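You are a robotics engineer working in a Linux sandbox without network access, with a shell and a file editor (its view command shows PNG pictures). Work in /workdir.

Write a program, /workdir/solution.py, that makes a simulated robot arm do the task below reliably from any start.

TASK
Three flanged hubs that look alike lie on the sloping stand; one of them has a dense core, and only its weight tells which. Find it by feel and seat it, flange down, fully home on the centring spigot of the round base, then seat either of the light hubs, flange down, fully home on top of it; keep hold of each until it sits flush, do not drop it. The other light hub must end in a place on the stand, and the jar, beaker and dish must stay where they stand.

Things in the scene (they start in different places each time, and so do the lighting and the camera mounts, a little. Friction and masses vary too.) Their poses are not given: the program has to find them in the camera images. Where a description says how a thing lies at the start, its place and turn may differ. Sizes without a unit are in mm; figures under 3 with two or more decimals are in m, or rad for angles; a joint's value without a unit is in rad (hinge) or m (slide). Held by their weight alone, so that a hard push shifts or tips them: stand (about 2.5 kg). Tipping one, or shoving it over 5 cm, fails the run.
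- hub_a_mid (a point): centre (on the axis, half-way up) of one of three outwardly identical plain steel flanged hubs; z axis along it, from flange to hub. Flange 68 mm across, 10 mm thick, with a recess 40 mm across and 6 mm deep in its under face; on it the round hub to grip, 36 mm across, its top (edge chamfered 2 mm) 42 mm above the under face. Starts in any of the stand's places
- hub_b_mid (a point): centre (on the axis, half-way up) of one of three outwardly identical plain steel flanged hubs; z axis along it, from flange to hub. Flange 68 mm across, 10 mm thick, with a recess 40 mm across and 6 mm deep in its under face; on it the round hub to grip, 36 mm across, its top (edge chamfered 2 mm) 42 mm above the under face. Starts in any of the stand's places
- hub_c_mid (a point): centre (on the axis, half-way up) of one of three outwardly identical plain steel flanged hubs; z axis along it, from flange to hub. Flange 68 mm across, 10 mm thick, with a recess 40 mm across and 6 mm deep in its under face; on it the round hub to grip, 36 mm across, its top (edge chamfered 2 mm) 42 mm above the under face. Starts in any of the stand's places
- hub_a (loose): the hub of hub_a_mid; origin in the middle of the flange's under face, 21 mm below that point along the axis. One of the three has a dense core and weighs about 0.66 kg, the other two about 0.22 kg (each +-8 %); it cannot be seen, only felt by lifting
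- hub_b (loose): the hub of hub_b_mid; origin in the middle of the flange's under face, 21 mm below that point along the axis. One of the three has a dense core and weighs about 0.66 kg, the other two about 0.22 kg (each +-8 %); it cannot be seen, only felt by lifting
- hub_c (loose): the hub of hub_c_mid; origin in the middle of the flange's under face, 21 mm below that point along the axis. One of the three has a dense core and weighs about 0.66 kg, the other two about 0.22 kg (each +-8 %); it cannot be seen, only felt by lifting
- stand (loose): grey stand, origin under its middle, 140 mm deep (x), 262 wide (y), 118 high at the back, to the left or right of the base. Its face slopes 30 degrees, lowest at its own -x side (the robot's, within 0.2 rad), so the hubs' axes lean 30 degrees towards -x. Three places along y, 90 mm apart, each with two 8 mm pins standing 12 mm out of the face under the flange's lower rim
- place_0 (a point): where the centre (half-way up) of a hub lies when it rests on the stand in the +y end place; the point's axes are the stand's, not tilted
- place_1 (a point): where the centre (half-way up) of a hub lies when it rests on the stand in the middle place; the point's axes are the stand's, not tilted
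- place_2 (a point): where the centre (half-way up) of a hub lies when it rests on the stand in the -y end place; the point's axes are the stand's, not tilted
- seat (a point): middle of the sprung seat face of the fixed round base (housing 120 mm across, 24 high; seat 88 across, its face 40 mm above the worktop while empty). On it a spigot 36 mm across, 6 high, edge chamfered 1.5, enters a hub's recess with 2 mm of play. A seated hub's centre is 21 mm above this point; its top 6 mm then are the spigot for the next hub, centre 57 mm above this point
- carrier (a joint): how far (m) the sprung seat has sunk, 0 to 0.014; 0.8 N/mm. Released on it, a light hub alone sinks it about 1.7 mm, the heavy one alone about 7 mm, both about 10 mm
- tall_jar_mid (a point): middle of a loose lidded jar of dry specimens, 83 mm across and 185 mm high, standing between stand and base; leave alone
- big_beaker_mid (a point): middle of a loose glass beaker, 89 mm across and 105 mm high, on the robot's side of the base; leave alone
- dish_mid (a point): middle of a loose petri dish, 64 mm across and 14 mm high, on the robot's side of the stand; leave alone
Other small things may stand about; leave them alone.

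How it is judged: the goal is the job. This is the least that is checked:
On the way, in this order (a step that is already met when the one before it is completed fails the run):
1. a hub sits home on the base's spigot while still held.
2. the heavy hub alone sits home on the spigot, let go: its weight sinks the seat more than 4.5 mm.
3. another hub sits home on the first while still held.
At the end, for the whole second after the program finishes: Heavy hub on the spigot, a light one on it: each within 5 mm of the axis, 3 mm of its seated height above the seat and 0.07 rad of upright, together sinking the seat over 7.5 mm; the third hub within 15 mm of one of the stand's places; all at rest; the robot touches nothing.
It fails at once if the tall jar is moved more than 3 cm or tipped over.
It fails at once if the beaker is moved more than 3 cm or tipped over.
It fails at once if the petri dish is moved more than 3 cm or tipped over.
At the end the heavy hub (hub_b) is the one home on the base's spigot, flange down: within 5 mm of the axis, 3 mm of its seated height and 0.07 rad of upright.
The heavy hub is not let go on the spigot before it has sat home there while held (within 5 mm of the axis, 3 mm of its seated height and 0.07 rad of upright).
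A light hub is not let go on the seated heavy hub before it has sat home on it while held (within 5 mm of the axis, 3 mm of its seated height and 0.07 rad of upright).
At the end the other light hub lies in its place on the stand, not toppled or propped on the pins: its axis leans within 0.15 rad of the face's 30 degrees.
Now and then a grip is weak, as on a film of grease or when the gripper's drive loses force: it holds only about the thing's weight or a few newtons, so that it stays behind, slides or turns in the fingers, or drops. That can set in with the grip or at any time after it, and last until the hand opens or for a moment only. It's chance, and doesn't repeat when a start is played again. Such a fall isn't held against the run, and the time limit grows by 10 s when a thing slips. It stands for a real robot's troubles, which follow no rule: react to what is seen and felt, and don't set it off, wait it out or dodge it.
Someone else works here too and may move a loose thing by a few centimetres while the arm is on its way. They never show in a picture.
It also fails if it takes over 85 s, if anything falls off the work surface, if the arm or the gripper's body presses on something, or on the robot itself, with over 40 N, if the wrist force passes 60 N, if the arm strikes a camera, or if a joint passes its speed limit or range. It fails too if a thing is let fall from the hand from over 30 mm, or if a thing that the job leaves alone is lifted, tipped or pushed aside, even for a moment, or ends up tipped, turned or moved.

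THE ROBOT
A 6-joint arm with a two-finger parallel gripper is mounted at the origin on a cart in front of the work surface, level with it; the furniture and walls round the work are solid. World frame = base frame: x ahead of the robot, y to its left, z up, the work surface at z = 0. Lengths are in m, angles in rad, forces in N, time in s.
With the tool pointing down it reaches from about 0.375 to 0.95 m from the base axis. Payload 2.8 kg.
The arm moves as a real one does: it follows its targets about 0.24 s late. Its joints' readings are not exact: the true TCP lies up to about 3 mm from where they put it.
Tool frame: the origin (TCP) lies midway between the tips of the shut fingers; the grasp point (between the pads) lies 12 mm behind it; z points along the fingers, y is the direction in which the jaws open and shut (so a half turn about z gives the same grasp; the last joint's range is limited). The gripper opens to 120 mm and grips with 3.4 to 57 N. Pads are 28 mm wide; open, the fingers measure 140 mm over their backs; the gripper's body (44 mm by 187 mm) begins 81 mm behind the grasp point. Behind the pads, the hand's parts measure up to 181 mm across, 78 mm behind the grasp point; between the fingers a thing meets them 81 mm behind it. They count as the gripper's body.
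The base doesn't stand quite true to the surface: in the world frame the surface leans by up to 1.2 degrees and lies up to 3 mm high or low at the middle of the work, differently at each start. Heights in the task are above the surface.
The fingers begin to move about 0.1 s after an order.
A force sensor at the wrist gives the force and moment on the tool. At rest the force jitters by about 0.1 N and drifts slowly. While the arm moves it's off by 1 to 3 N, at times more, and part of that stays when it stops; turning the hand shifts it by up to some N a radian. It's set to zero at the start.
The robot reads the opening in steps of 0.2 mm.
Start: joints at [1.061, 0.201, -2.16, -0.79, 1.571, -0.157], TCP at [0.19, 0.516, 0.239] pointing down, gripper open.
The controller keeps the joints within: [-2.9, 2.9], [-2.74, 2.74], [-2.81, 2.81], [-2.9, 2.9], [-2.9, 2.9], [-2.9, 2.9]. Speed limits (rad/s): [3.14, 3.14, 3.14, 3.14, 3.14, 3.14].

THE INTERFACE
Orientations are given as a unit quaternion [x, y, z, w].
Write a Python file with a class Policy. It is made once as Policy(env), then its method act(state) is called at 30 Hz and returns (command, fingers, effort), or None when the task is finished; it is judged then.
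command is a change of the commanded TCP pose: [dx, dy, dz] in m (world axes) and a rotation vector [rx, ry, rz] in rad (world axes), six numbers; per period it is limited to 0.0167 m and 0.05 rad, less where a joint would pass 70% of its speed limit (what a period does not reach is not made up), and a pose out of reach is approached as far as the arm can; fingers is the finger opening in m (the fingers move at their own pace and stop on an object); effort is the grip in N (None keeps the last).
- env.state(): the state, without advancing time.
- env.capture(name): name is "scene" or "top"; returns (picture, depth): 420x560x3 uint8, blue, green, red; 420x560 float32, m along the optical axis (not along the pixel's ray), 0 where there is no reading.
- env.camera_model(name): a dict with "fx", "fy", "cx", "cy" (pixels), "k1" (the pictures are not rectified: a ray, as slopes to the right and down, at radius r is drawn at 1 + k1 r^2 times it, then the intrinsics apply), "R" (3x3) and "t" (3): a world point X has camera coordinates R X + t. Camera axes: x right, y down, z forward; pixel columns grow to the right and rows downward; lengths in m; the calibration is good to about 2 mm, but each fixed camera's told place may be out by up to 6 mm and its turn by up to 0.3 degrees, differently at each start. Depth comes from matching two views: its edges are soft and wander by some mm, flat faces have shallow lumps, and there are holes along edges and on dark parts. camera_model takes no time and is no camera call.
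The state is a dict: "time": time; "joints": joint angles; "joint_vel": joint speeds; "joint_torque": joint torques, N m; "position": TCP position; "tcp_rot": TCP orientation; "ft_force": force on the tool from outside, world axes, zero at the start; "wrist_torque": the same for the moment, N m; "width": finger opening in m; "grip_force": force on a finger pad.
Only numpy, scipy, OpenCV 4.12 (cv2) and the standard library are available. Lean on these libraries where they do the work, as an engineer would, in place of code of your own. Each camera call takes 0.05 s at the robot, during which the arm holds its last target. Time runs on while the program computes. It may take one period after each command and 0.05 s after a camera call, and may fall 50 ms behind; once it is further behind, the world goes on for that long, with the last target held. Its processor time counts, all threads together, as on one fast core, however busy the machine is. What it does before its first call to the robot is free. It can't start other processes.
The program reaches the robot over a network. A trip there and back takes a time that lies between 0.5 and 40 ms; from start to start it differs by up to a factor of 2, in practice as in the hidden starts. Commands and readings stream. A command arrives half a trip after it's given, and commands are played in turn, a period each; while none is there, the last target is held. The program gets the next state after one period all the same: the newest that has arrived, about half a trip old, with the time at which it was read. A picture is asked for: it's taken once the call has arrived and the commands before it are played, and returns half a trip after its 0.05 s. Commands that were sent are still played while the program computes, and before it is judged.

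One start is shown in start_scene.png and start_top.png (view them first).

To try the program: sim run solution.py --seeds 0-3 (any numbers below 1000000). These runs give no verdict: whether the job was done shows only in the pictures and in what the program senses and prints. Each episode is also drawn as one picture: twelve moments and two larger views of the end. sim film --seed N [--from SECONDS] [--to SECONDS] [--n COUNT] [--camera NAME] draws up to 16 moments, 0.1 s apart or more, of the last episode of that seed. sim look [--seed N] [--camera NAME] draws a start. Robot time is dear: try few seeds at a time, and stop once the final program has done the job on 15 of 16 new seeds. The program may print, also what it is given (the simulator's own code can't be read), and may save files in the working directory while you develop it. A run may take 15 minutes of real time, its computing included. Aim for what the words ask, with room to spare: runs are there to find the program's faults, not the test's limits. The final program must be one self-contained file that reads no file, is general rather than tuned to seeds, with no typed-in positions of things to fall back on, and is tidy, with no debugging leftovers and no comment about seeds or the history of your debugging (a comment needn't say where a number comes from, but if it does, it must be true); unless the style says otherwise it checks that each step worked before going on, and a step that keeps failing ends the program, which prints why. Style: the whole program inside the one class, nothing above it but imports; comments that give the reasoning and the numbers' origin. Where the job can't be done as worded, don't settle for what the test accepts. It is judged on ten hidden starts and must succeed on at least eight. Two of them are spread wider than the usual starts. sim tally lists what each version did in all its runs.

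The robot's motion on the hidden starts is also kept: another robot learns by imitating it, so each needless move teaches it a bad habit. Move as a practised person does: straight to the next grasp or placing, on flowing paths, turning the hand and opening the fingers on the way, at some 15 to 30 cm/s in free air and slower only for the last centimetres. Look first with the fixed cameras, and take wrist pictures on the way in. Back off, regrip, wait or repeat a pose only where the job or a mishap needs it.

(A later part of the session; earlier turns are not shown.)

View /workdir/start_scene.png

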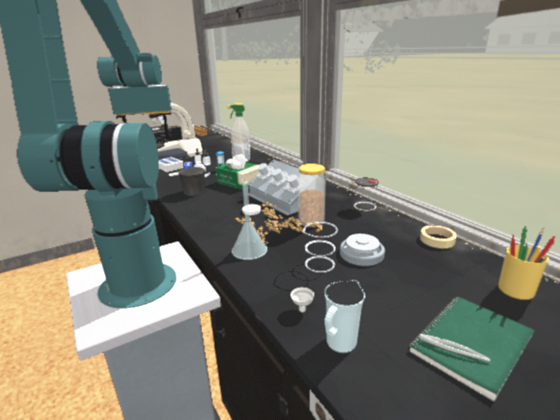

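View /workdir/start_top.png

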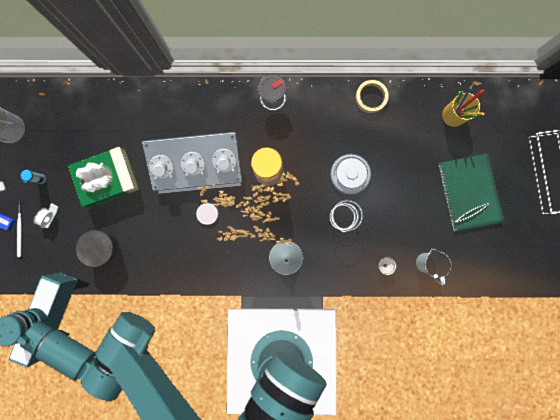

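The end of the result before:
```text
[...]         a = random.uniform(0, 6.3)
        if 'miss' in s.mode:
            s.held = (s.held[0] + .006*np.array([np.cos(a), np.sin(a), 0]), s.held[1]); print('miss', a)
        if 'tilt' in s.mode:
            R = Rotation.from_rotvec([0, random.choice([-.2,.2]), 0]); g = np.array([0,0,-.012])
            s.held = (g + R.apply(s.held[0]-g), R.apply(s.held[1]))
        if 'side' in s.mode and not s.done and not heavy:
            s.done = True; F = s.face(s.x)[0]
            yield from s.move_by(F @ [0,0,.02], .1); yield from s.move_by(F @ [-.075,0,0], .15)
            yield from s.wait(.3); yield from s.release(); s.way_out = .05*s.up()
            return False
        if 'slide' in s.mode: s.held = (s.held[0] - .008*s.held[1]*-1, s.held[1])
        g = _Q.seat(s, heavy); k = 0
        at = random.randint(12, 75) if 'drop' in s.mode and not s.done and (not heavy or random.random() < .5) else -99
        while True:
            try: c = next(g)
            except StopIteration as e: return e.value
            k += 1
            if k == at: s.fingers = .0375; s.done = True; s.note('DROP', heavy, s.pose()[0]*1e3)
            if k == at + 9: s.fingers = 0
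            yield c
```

```bash
cd /workdir; cat -n solution.py | sed -n '252,286p;723,976p'
```

```text
   252	        return self.stack + self.STACK_STEP * self.up()
   253	
   254	    def seat(self, heavy):
   255	        """Carries the held hub over, presses it home and lets go. False if it is lost on the way."""
   256	        up, weight = self.up(), self.HEAVY if heavy else self.LIGHT
   257	        hover = 0.022  # clear of the 6 mm spigot even if the hub has slid well down the pads
   258	        goal = self.plan_placing(self.spigot(heavy) + hover * up, up, onward=hover + 0.01)
   259	        if (yield from self.follow(self.route(goal, up, 0.06))) != "arrived":
   260	            return False
   261	        if heavy:
   262	            self.look(stand=False)
   263	            yield from self.wait(0.1)
   264	        self.zero = self.force(4)
   265	        aim = self.spigot(heavy)
   266	        self.note("hover", (self.hub_origin() - aim) * 1e3)
   267	        # The heavy hub is pressed with its own weight, so that nothing moves when it is let go.
   268	        push = max(weight, self.SLIDING_PUSH)
   269	        bearing = yield from self.press(push, aim)
   270	        self.note("pressed", (self.hub_origin() - aim) * 1e3, self.gap(heavy) * 1e3, self.force(3) - self.zero)
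   271	        if not self.holding():
   272	            return False
   273	        if not (bearing and self.hold_known and self.gap(heavy) < 0.003):
   274	            print("The hub's height (%+.0f mm) does not prove it home; feeling for the spigot."
   275	                  % (1000 * self.gap(heavy)))
   276	            if not (yield from self.feel_home(push)):
   277	                return False
   278	            self.note("felt", (self.hub_origin() - aim) * 1e3, self.gap(heavy) * 1e3, self.force(3) - self.zero)
   279	        if heavy:
   280	            self.stack = self.hub_origin() + up * (self.pushing() - weight) / self.SPRING
   281	        # Easing the grip first lets the hub settle flush while it is still held.
   282	        self.effort = self.LOOSE
   283	        yield from self.wait(0.15)
   284	        yield from self.release()
   285	        return True
   286	
   723	        wall = beside[(beside[:, 0] > 0.83) & (beside[:, 2] > 0.07) & (beside[:, 2] < 0.45)][::5]
   724	        beside = beside[(beside[:, 2] > 0.07) & (beside[:, 2] < 0.3)]
   725	        distance, index = cKDTree(above[:, :2]).query(beside[:, :2], distance_upper_bound=0.016)
   726	        near = distance < 0.016
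   727	        points = np.r_[above[above[:, 2] > 0.07], np.c_[above[index[near], :2], beside[near, 2]], wall]
   728	        beaker = self.rings(*[(0.045, height) for height in (0.075, 0.105)], (0.022, 0.105))
   729	        points = np.r_[points, beaker + self.find_beaker(shots["top"][0])]
   730	        self.scenery = np.unique(np.rint(points / 0.008), axis=0) * 0.008
   731	        self.set_obstacles()
   732	
   733	    def set_obstacles(self, *more):
   734	        self.obstacles = cKDTree(np.concatenate([self.scenery, *more]))
   735	
   736	    def find_beaker(self, picture):
   737	        """Glass gives no depth, but its rim shows as a thin bright ring, on the robot's side of the base."""
   738	        thin = np.minimum(cv2.morphologyEx(picture[..., 0], cv2.MORPH_TOPHAT, np.ones((5, 5))), 70)
   739	        spots = np.mgrid[-0.24:-0.04:0.004, -0.18:0.18:0.004, 0:1].reshape(3, -1).T
   740	        spots += self.frame("base", self.x, None)[1]
   741	        rim = self.rings((0.0435, 0.105))
   742	        rim = np.r_[rim, Rotation.from_euler("z", 15, degrees=True).apply(rim)]
   743	        pixels = self.project("top", spots[:, None] + rim, self.x)[0]
   744	        score = ndimage.map_coordinates(thin, [pixels[..., 1], pixels[..., 0]], float, order=1).mean(1)
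   745	        self.note("beaker", spots[score.argmax()] * 1e3, score.max())
   746	        return spots[score.argmax()]
   747	
   748	    def find_jar(self, heights, centre, reach, least_score):
   749	        """Where the jar's lid is, if it shows: a flat disc 185 mm up."""
   750	        found, score = self.match(heights, self.rings((0.012, 0.185), (0.03, 0.185)), centre, reach, [0.0], 2)
   751	        self.note("jar", found[:2] * 1e3, score)
   752	        return found[:2] if score > least_score else None
   753	
   754	    def shoot(self, name):
   755	        """A picture, and the hand's reported pose when it was taken."""
   756	        before = self.pose(self.env.state())
   757	        shot = self.env.capture(name)
   758	        after = self.pose(self.env.state())
   759	        return shot, ((before[0] + after[0]) / 2, after[1])
   760	
   761	    def look(self, stand):
   762	        """Pictures with the hand at rest, to learn where it truly is beside the stand or the base."""
   763	        (top, top_hand), (scene, hand) = self.shoot("top"), self.shoot("scene")
   764	        # The TCP's error comes from the joints, so it changes with the way travelled.
   765	        self.loosen(self.HAND, [0.0002 + min(0.003 * np.linalg.norm(hand[0] - self.hand_seen_at), 0.0012)] * 3)
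   766	        self.hand_seen_at = hand[0]
   767	        if stand:
   768	            self.track(top, top_hand)
   769	        else:
   770	            self.fit_edges("top", top, ("hand",), top_hand, 3)
   771	        counts = self.fit_edges("scene", scene, ("stand", "hand") if stand else ("hand",), hand, 2)
   772	        self.note("look", counts, self.x[12:] * 1e3)
   773	
   774	    def track(self, shot, hand=None):
   775	        """Finds the stand and the jar again in a top picture; someone may have moved them by some centimetres."""
   776	        heights, before = self.height_map(self.cloud("top", shot[1], 2), 2), self.x[self.STAND].copy()
   777	        jar = None if self.jar is None else self.find_jar(heights, self.jar, (0.064, 0.064), 0.55)
   778	        if jar is not None and np.linalg.norm(jar - self.jar) > 0.018:
   779	            print("The jar has been moved.")
   780	            body = self.rings(*[(0.042, height) for height in np.linspace(0.08, 0.185, 6)], (0.02, 0.185))
   781	            elsewhere = np.linalg.norm(self.scenery[:, :2] - self.jar, axis=1) > 0.065
   782	            self.jar, self.scenery = jar, np.r_[self.scenery[elsewhere], body + self.on_table(jar, 0.0, self.x)[1]]
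   783	            self.set_obstacles()
   784	        parts = ("stand",) if hand is None else ("stand", "hand")
   785	        self.loosen(self.STAND, (0.01, 0.01, 0.08))
   786	        prior = (self.x, self.cov)
   787	        found, visible = self.fit_edges("top", shot, parts, hand, 3)["stand"]
   788	        self.note("track", found, visible, (self.x[self.STAND] - before) * 1e3)
   789	        if found >= 0.88 * visible:
   790	            return
   791	        # Part of the outline is missing, so it is sought further off. With the arm in the way that
   792	        # search can err; it is believed only if it explains clearly more of the outline.
   793	        stayed, (self.x, self.cov) = (self.x, self.cov), (prior[0].copy(), prior[1])
   794	        self.x[self.STAND] = self.find_stand(heights, before[:2], (0.072, 0.072), before[2])[0]
   795	        other = self.fit_edges("top", shot, parts, hand, 5)["stand"]
   796	        self.note("track2", other, (self.x[self.STAND] - before) * 1e3)
   797	        if other[0] < found + 6:
   798	            self.x, self.cov = stayed
   799	
   800	    def find_stand(self, heights, centre, reach, yaw):
   801	        """The stand's (x, y, yaw) to about a centimetre, and the match's score."""
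   802	        shape = self.stand_shape()
   803	        rough = self.match(heights, shape, centre, reach, yaw + np.linspace(-0.3, 0.3, 7), 3)[0]
   804	        return self.match(heights, shape, rough[:2], (0.012, 0.016), rough[2] + np.linspace(-0.1, 0.1, 5), 1)
   805	
   806	    @staticmethod
   807	    def hub_distance(points, origin, axis):
   808	        """Distance of points from a hub's surface, negative inside."""
   809	        height = (points - origin) @ axis
   810	        radius = np.linalg.norm(points - origin - height[:, None] * axis, axis=1)
   811	
   812	        def cylinder(size, low, high):
   813	            out, over = radius - size, np.maximum(low - height, height - high)
   814	            return np.hypot(np.maximum(out, 0), np.maximum(over, 0)) + np.minimum(np.maximum(out, over), 0)
   815	        return np.minimum(cylinder(0.034, 0.0, 0.010), cylinder(0.018, 0.005, 0.042))
   816	
   817	    def steady_shot(self, name):
   818	        """A picture with the depth averaged over three, which evens out its lumps."""
   819	        pictures, depths = zip(*[self.env.capture(name) for _ in range(3)])
   820	        return pictures[-1], np.sum(depths, 0) / np.maximum(np.count_nonzero(depths, 0), 1).astype(np.float32)
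   821	
   822	    def levelled(self, name, depth):
   823	        """A cloud with the depth's bias taken out, by scaling it until the worktop lies where it is known to."""
   824	        error = self.fit_plane(self.cloud(name, depth))[2] - self.x[self.TABLE][2]
   825	        return self.cloud(name, depth * np.float32(1 + error / self.camera(name, self.x)[1][2]))
   826	
   827	    def unexplained(self, name, depth, others):
   828	        """Points that stand clear of the first picture's bench, the stand and the other hubs."""
   829	        points, first = self.levelled(name, depth), self.levelled(name, self.first_depths[name])
   830	        height = (points - self.frame("base", self.x, None)[1]) @ self.up()
   831	        points = points[(height > 0.006) & (height < 0.23) & (abs(points[:, 1]) < 0.55) & (points[:, 0] < 0.82)]
   832	        turn, middle = self.face(self.x)
   833	        local = (points - middle) @ turn
   834	        # Before the stand's front wall, the depth is smeared down to the worktop over about a centimetre.
   835	        level = (points - middle) @ self.on_table(self.MIDDLE, self.x[self.STAND][2], self.x)[0]
   836	        by_stand = (abs(level[:, 0] - 0.005) < 0.083) & (abs(level[:, 1]) < 0.142)
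   837	        known = cKDTree(first[first[:, 2] > -0.02]).query(points, distance_upper_bound=0.007)[0] < 0.007
   838	        known = np.where(by_stand, local[:, 2] < 0.007, known)
   839	        for origin, axis in others:
   840	            known |= self.hub_distance(points, origin, axis) < 0.01
   841	        return points[~known]
   842	
   843	    def locate_hub(self, others):
   844	        """Origin and axis of a hub that lies anywhere and anyhow, apart from the others, and the points
   845	        of the things round it."""
   846	        shots = {name: self.steady_shot(name) for name in self.CAMERA}
   847	        points = {name: self.unexplained(name, shot[1], others) for name, shot in shots.items()}
   848	        # However it lies, a hub is taller than the dish, which it may have knocked aside.
   849	        # From above it gives about 100 such points within 22 mm; noise gives 20 at most.
   850	        up, ground = self.up(), self.frame("base", self.x, None)[1]
   851	        tall = points["top"][(points["top"] - ground) @ up > 0.023]
   852	        crowd = cKDTree(tall).query_ball_point(tall, 0.022, return_length=True)
   853	        self.note("crowd", max(crowd, default=0))
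   854	        if max(crowd, default=0) < 45:
   855	            raise self.Failure("the lost hub is not to be seen")
   856	        centre = tall[crowd.argmax()]
   857	        points = np.concatenate(list(points.values()))
   858	        points = points[np.linalg.norm(points - centre, axis=1) < 0.06]
   859	        points = points[::len(points) // 250 + 1]
   860	        skin = self.rings((0.032, 0.001), (0.032, 0.009), (0.016, 0.025), (0.015, 0.040))
   861	        depths = {name: np.where(depth > 0, depth, cv2.dilate(depth, np.ones((3, 3))))
   862	                  for name, (_, depth) in shots.items()}
   863	        greys = {name: cv2.GaussianBlur(picture[..., 0], (0, 0), 0.7) for name, (picture, _) in shots.items()}
   864	
   865	        def unpack(v, start):
   866	            # The hub's middle, and a tilt scaled to move its rim about as far.
   867	            turn = cv2.Rodrigues(start[:, :2] @ v[3:] * 30)[0] @ start
   868	            return v[:3] - 0.02 * turn[:, 2], turn
   869	
   870	        def residual(v, start):
   871	            # The points lie on the hub, no camera sees through it, and it is not sunk in the worktop.
   872	            origin, turn = unpack(v, start)
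   873	            body = skin @ turn.T + origin
   874	            parts = [self.hub_distance(points, origin, turn[:, 2]), 3 * np.minimum((body - ground) @ up, 0)]
   875	            for name, depth in depths.items():
   876	                pixels, distance = self.project(name, body, self.x)
   877	                behind = ndimage.map_coordinates(depth, pixels.T[::-1], float, order=1, mode="nearest") - distance
   878	                parts.append(0.5 * np.clip(behind - 0.008, 0, 0.03))
   879	            return np.concatenate(parts)
   880	
   881	        def misfit(v, start):
   882	            # Depth blurs a thing this small, so the pictures' sharp edges have the last word.
   883	            cost = np.log(np.mean(np.hypot(residual(v, start), 0.002) - 0.002))
   884	            return cost - 4 * np.mean([self.hub_contrast(name, grey, *unpack(v, start)) for name, grey in greys.items()])
   885	
   886	        fits = []
   887	        for tilt, count in ((0, 1), (40, 4), (118, 6), (180, 1)):  # 118 degrees is a hub lying on its side
   888	            for bearing in np.arange(count) * 360 / count:
   889	                start = Rotation.from_euler("yz", (tilt, bearing), degrees=True).as_matrix()
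   890	                fit = least_squares(residual, np.r_[centre - (0, 0, 0.012), 0, 0], args=(start,), loss="soft_l1",
   891	                                    f_scale=0.002, x_scale=0.01, max_nfev=10)
   892	                fits.append((fit.cost, fit.x, start))
   893	        polished, tried = [], []
   894	        for _, v, start in sorted(fits, key=lambda fit: fit[0]):
   895	            axis = unpack(v, start)[1][:, 2]
   896	            if len(tried) < 3 and all(axis @ other < 0.94 for other in tried):
   897	                tried.append(axis)
   898	                simplex = v + np.r_[np.zeros((1, 5)), 0.004 * np.eye(5)]
   899	                fit = minimize(misfit, v, (start,), "Nelder-Mead", options={"initial_simplex": simplex, "maxfev": 150})
   900	                polished.append((fit.fun, *unpack(fit.x, start)))
   901	        self.note("fits", [(round(float(f[0]), 2), int(np.degrees(np.arccos(f[2][2, 2])))) for f in polished])
   902	        _, origin, turn = min(polished, key=lambda fit: fit[0])
   903	        around = self.levelled("top", shots["top"][1])
   904	        around = around[((around - ground) @ up > 0.009) & (np.linalg.norm(around - origin, axis=1) < 0.25)
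   905	                        & (around[:, 2] < 0.2)]
   906	        return origin, turn[:, 2], around[self.hub_distance(around, origin, turn[:, 2]) > 0.013]
   907	
   908	    def hub_contrast(self, name, grey, origin, turn):
   909	        """How well the outline of a hub in this pose lies on edges of a picture, from 0 to 1."""
   910	        hulls = []
   911	        for profile in (((0.034, 0.0), (0.034, 0.01)), ((0.018, 0.01), (0.0175, 0.041))):
   912	            pixels = self.project(name, self.rings(*profile) @ turn.T + origin, self.x)[0]
   913	            hulls.append(cv2.convexHull(pixels.astype(np.float32))[:, 0])
   914	        corners = np.concatenate(hulls)
   915	        sides = np.concatenate([np.roll(hull, -1, 0) - hull for hull in hulls])
   916	        lengths = np.linalg.norm(sides, axis=1) + 1e-6
   917	        slopes = self.edge_slopes(grey, corners + sides / 2, sides[:, ::-1] * (1, -1) / lengths[:, None])
   918	        return np.average(np.tanh(abs(slopes) / 40), weights=lengths)
   919	
   920	    def camera(self, name, x):
   921	        """Rotation (world to camera) and centre of a camera, with the errors in x taken out."""
   922	        m, error = self.models[name], x[self.CAMERA[name]]
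   923	        return m["R"] @ cv2.Rodrigues(error[:3])[0], error[3:] - m["R"].T @ m["t"]
   924	
   925	    def project(self, name, points, x):
   926	        """Pixels and depths of world points."""
   927	        m = self.models[name]
   928	        turn, centre = self.camera(name, x)
   929	        local = (points - centre) @ turn.T
   930	        slopes = local[..., :2] / local[..., 2:]
   931	        slopes = slopes * (1 + m["k1"] * (slopes ** 2).sum(-1, keepdims=True))
   932	        return slopes * (m["fx"], m["fy"]) + (m["cx"], m["cy"]), local[..., 2]
   933	
   934	    def cloud(self, name, depth, stride=1):
   935	        """World points of a depth picture, from the bench's front edge to the wall behind it."""
   936	        turn, centre = self.camera(name, self.x)
   937	        depth, rays = depth[::stride, ::stride], self.rays[name][::stride, ::stride]
   938	        points = (rays * depth[..., None]).reshape(-1, 3) @ turn.astype(np.float32) + centre.astype(np.float32)
   939	        return points[(depth.ravel() > 0) & (points[:, 2] > -0.05) & (points[:, 0] > 0.24) & (points[:, 0] < 0.92)]
   940	
   941	    def on_table(self, xy, yaw, x):
   942	        """Axes and origin of a frame lying on the worktop."""
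   943	        sx, sy, height = x[self.TABLE]
   944	        turn = cv2.Rodrigues(np.array([sy, -sx, 0.0]))[0] @ cv2.Rodrigues(np.array([0.0, 0.0, yaw]))[0]
   945	        return turn, np.array([xy[0], xy[1], height + (xy - self.MIDDLE) @ (sx, sy)])
   946	
   947	    def face(self, x):
   948	        """Axes (x up the slope, z along the hubs) and middle of the stand's face."""
   949	        turn, origin = self.on_table(x[self.STAND][:2], x[self.STAND][2], x)
   950	        return turn @ cv2.Rodrigues(np.array([0.0, -np.pi / 6, 0.0]))[0], origin + turn[:, 2] * self.FACE_HEIGHT
   951	
   952	    def frame(self, part, x, hand):
   953	        """Axes and origin of the stand's face, the base or the hand (given its reported pose)."""
   954	        if part == "hand":
   955	            return hand[1], hand[0] + x[self.HAND]
   956	        return self.face(x) if part == "stand" else self.on_table(x[self.BASE], 0.0, x)
   957	
   958	    def fit_plane(self, points):
   959	        """Slopes and height of the worktop in a cloud; what stands on it is trimmed away in steps."""
   960	        points = points[::len(points) // 4000 + 1]
   961	        points = points[(abs(points[:, 1]) < 0.6) & (abs(points[:, 0] - self.MIDDLE[0]) < 0.25)]
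   962	        basis = np.c_[points[:, :2] - self.MIDDLE, np.ones(len(points))]
   963	        plane = np.zeros(3)
   964	        for tolerance in (0.025, 0.012, 0.007, 0.006):
   965	            near = abs(basis @ plane - points[:, 2]) < tolerance
   966	            plane = np.linalg.lstsq(basis[near], points[near, 2], rcond=None)[0]
   967	        return plane
   968	
   969	    def plane_spots(self, name, points):
   970	        """Three points of the worktop seen in a cloud, in that camera's coordinates."""
   971	        plane, spots = self.fit_plane(points), np.array([(0.0, 0.0), (0.3, 0.0), (0.0, 0.3)])
   972	        turn, centre = self.camera(name, self.x)
   973	        return (np.c_[spots + self.MIDDLE, spots @ plane[:2] + plane[2]] - centre) @ turn.T
   974	
   975	    def fit_table(self, name, spots):
   976	        """Ties a camera's tilt to the worktop's. Depth is biased by some mm, so its height counts for little."""
```

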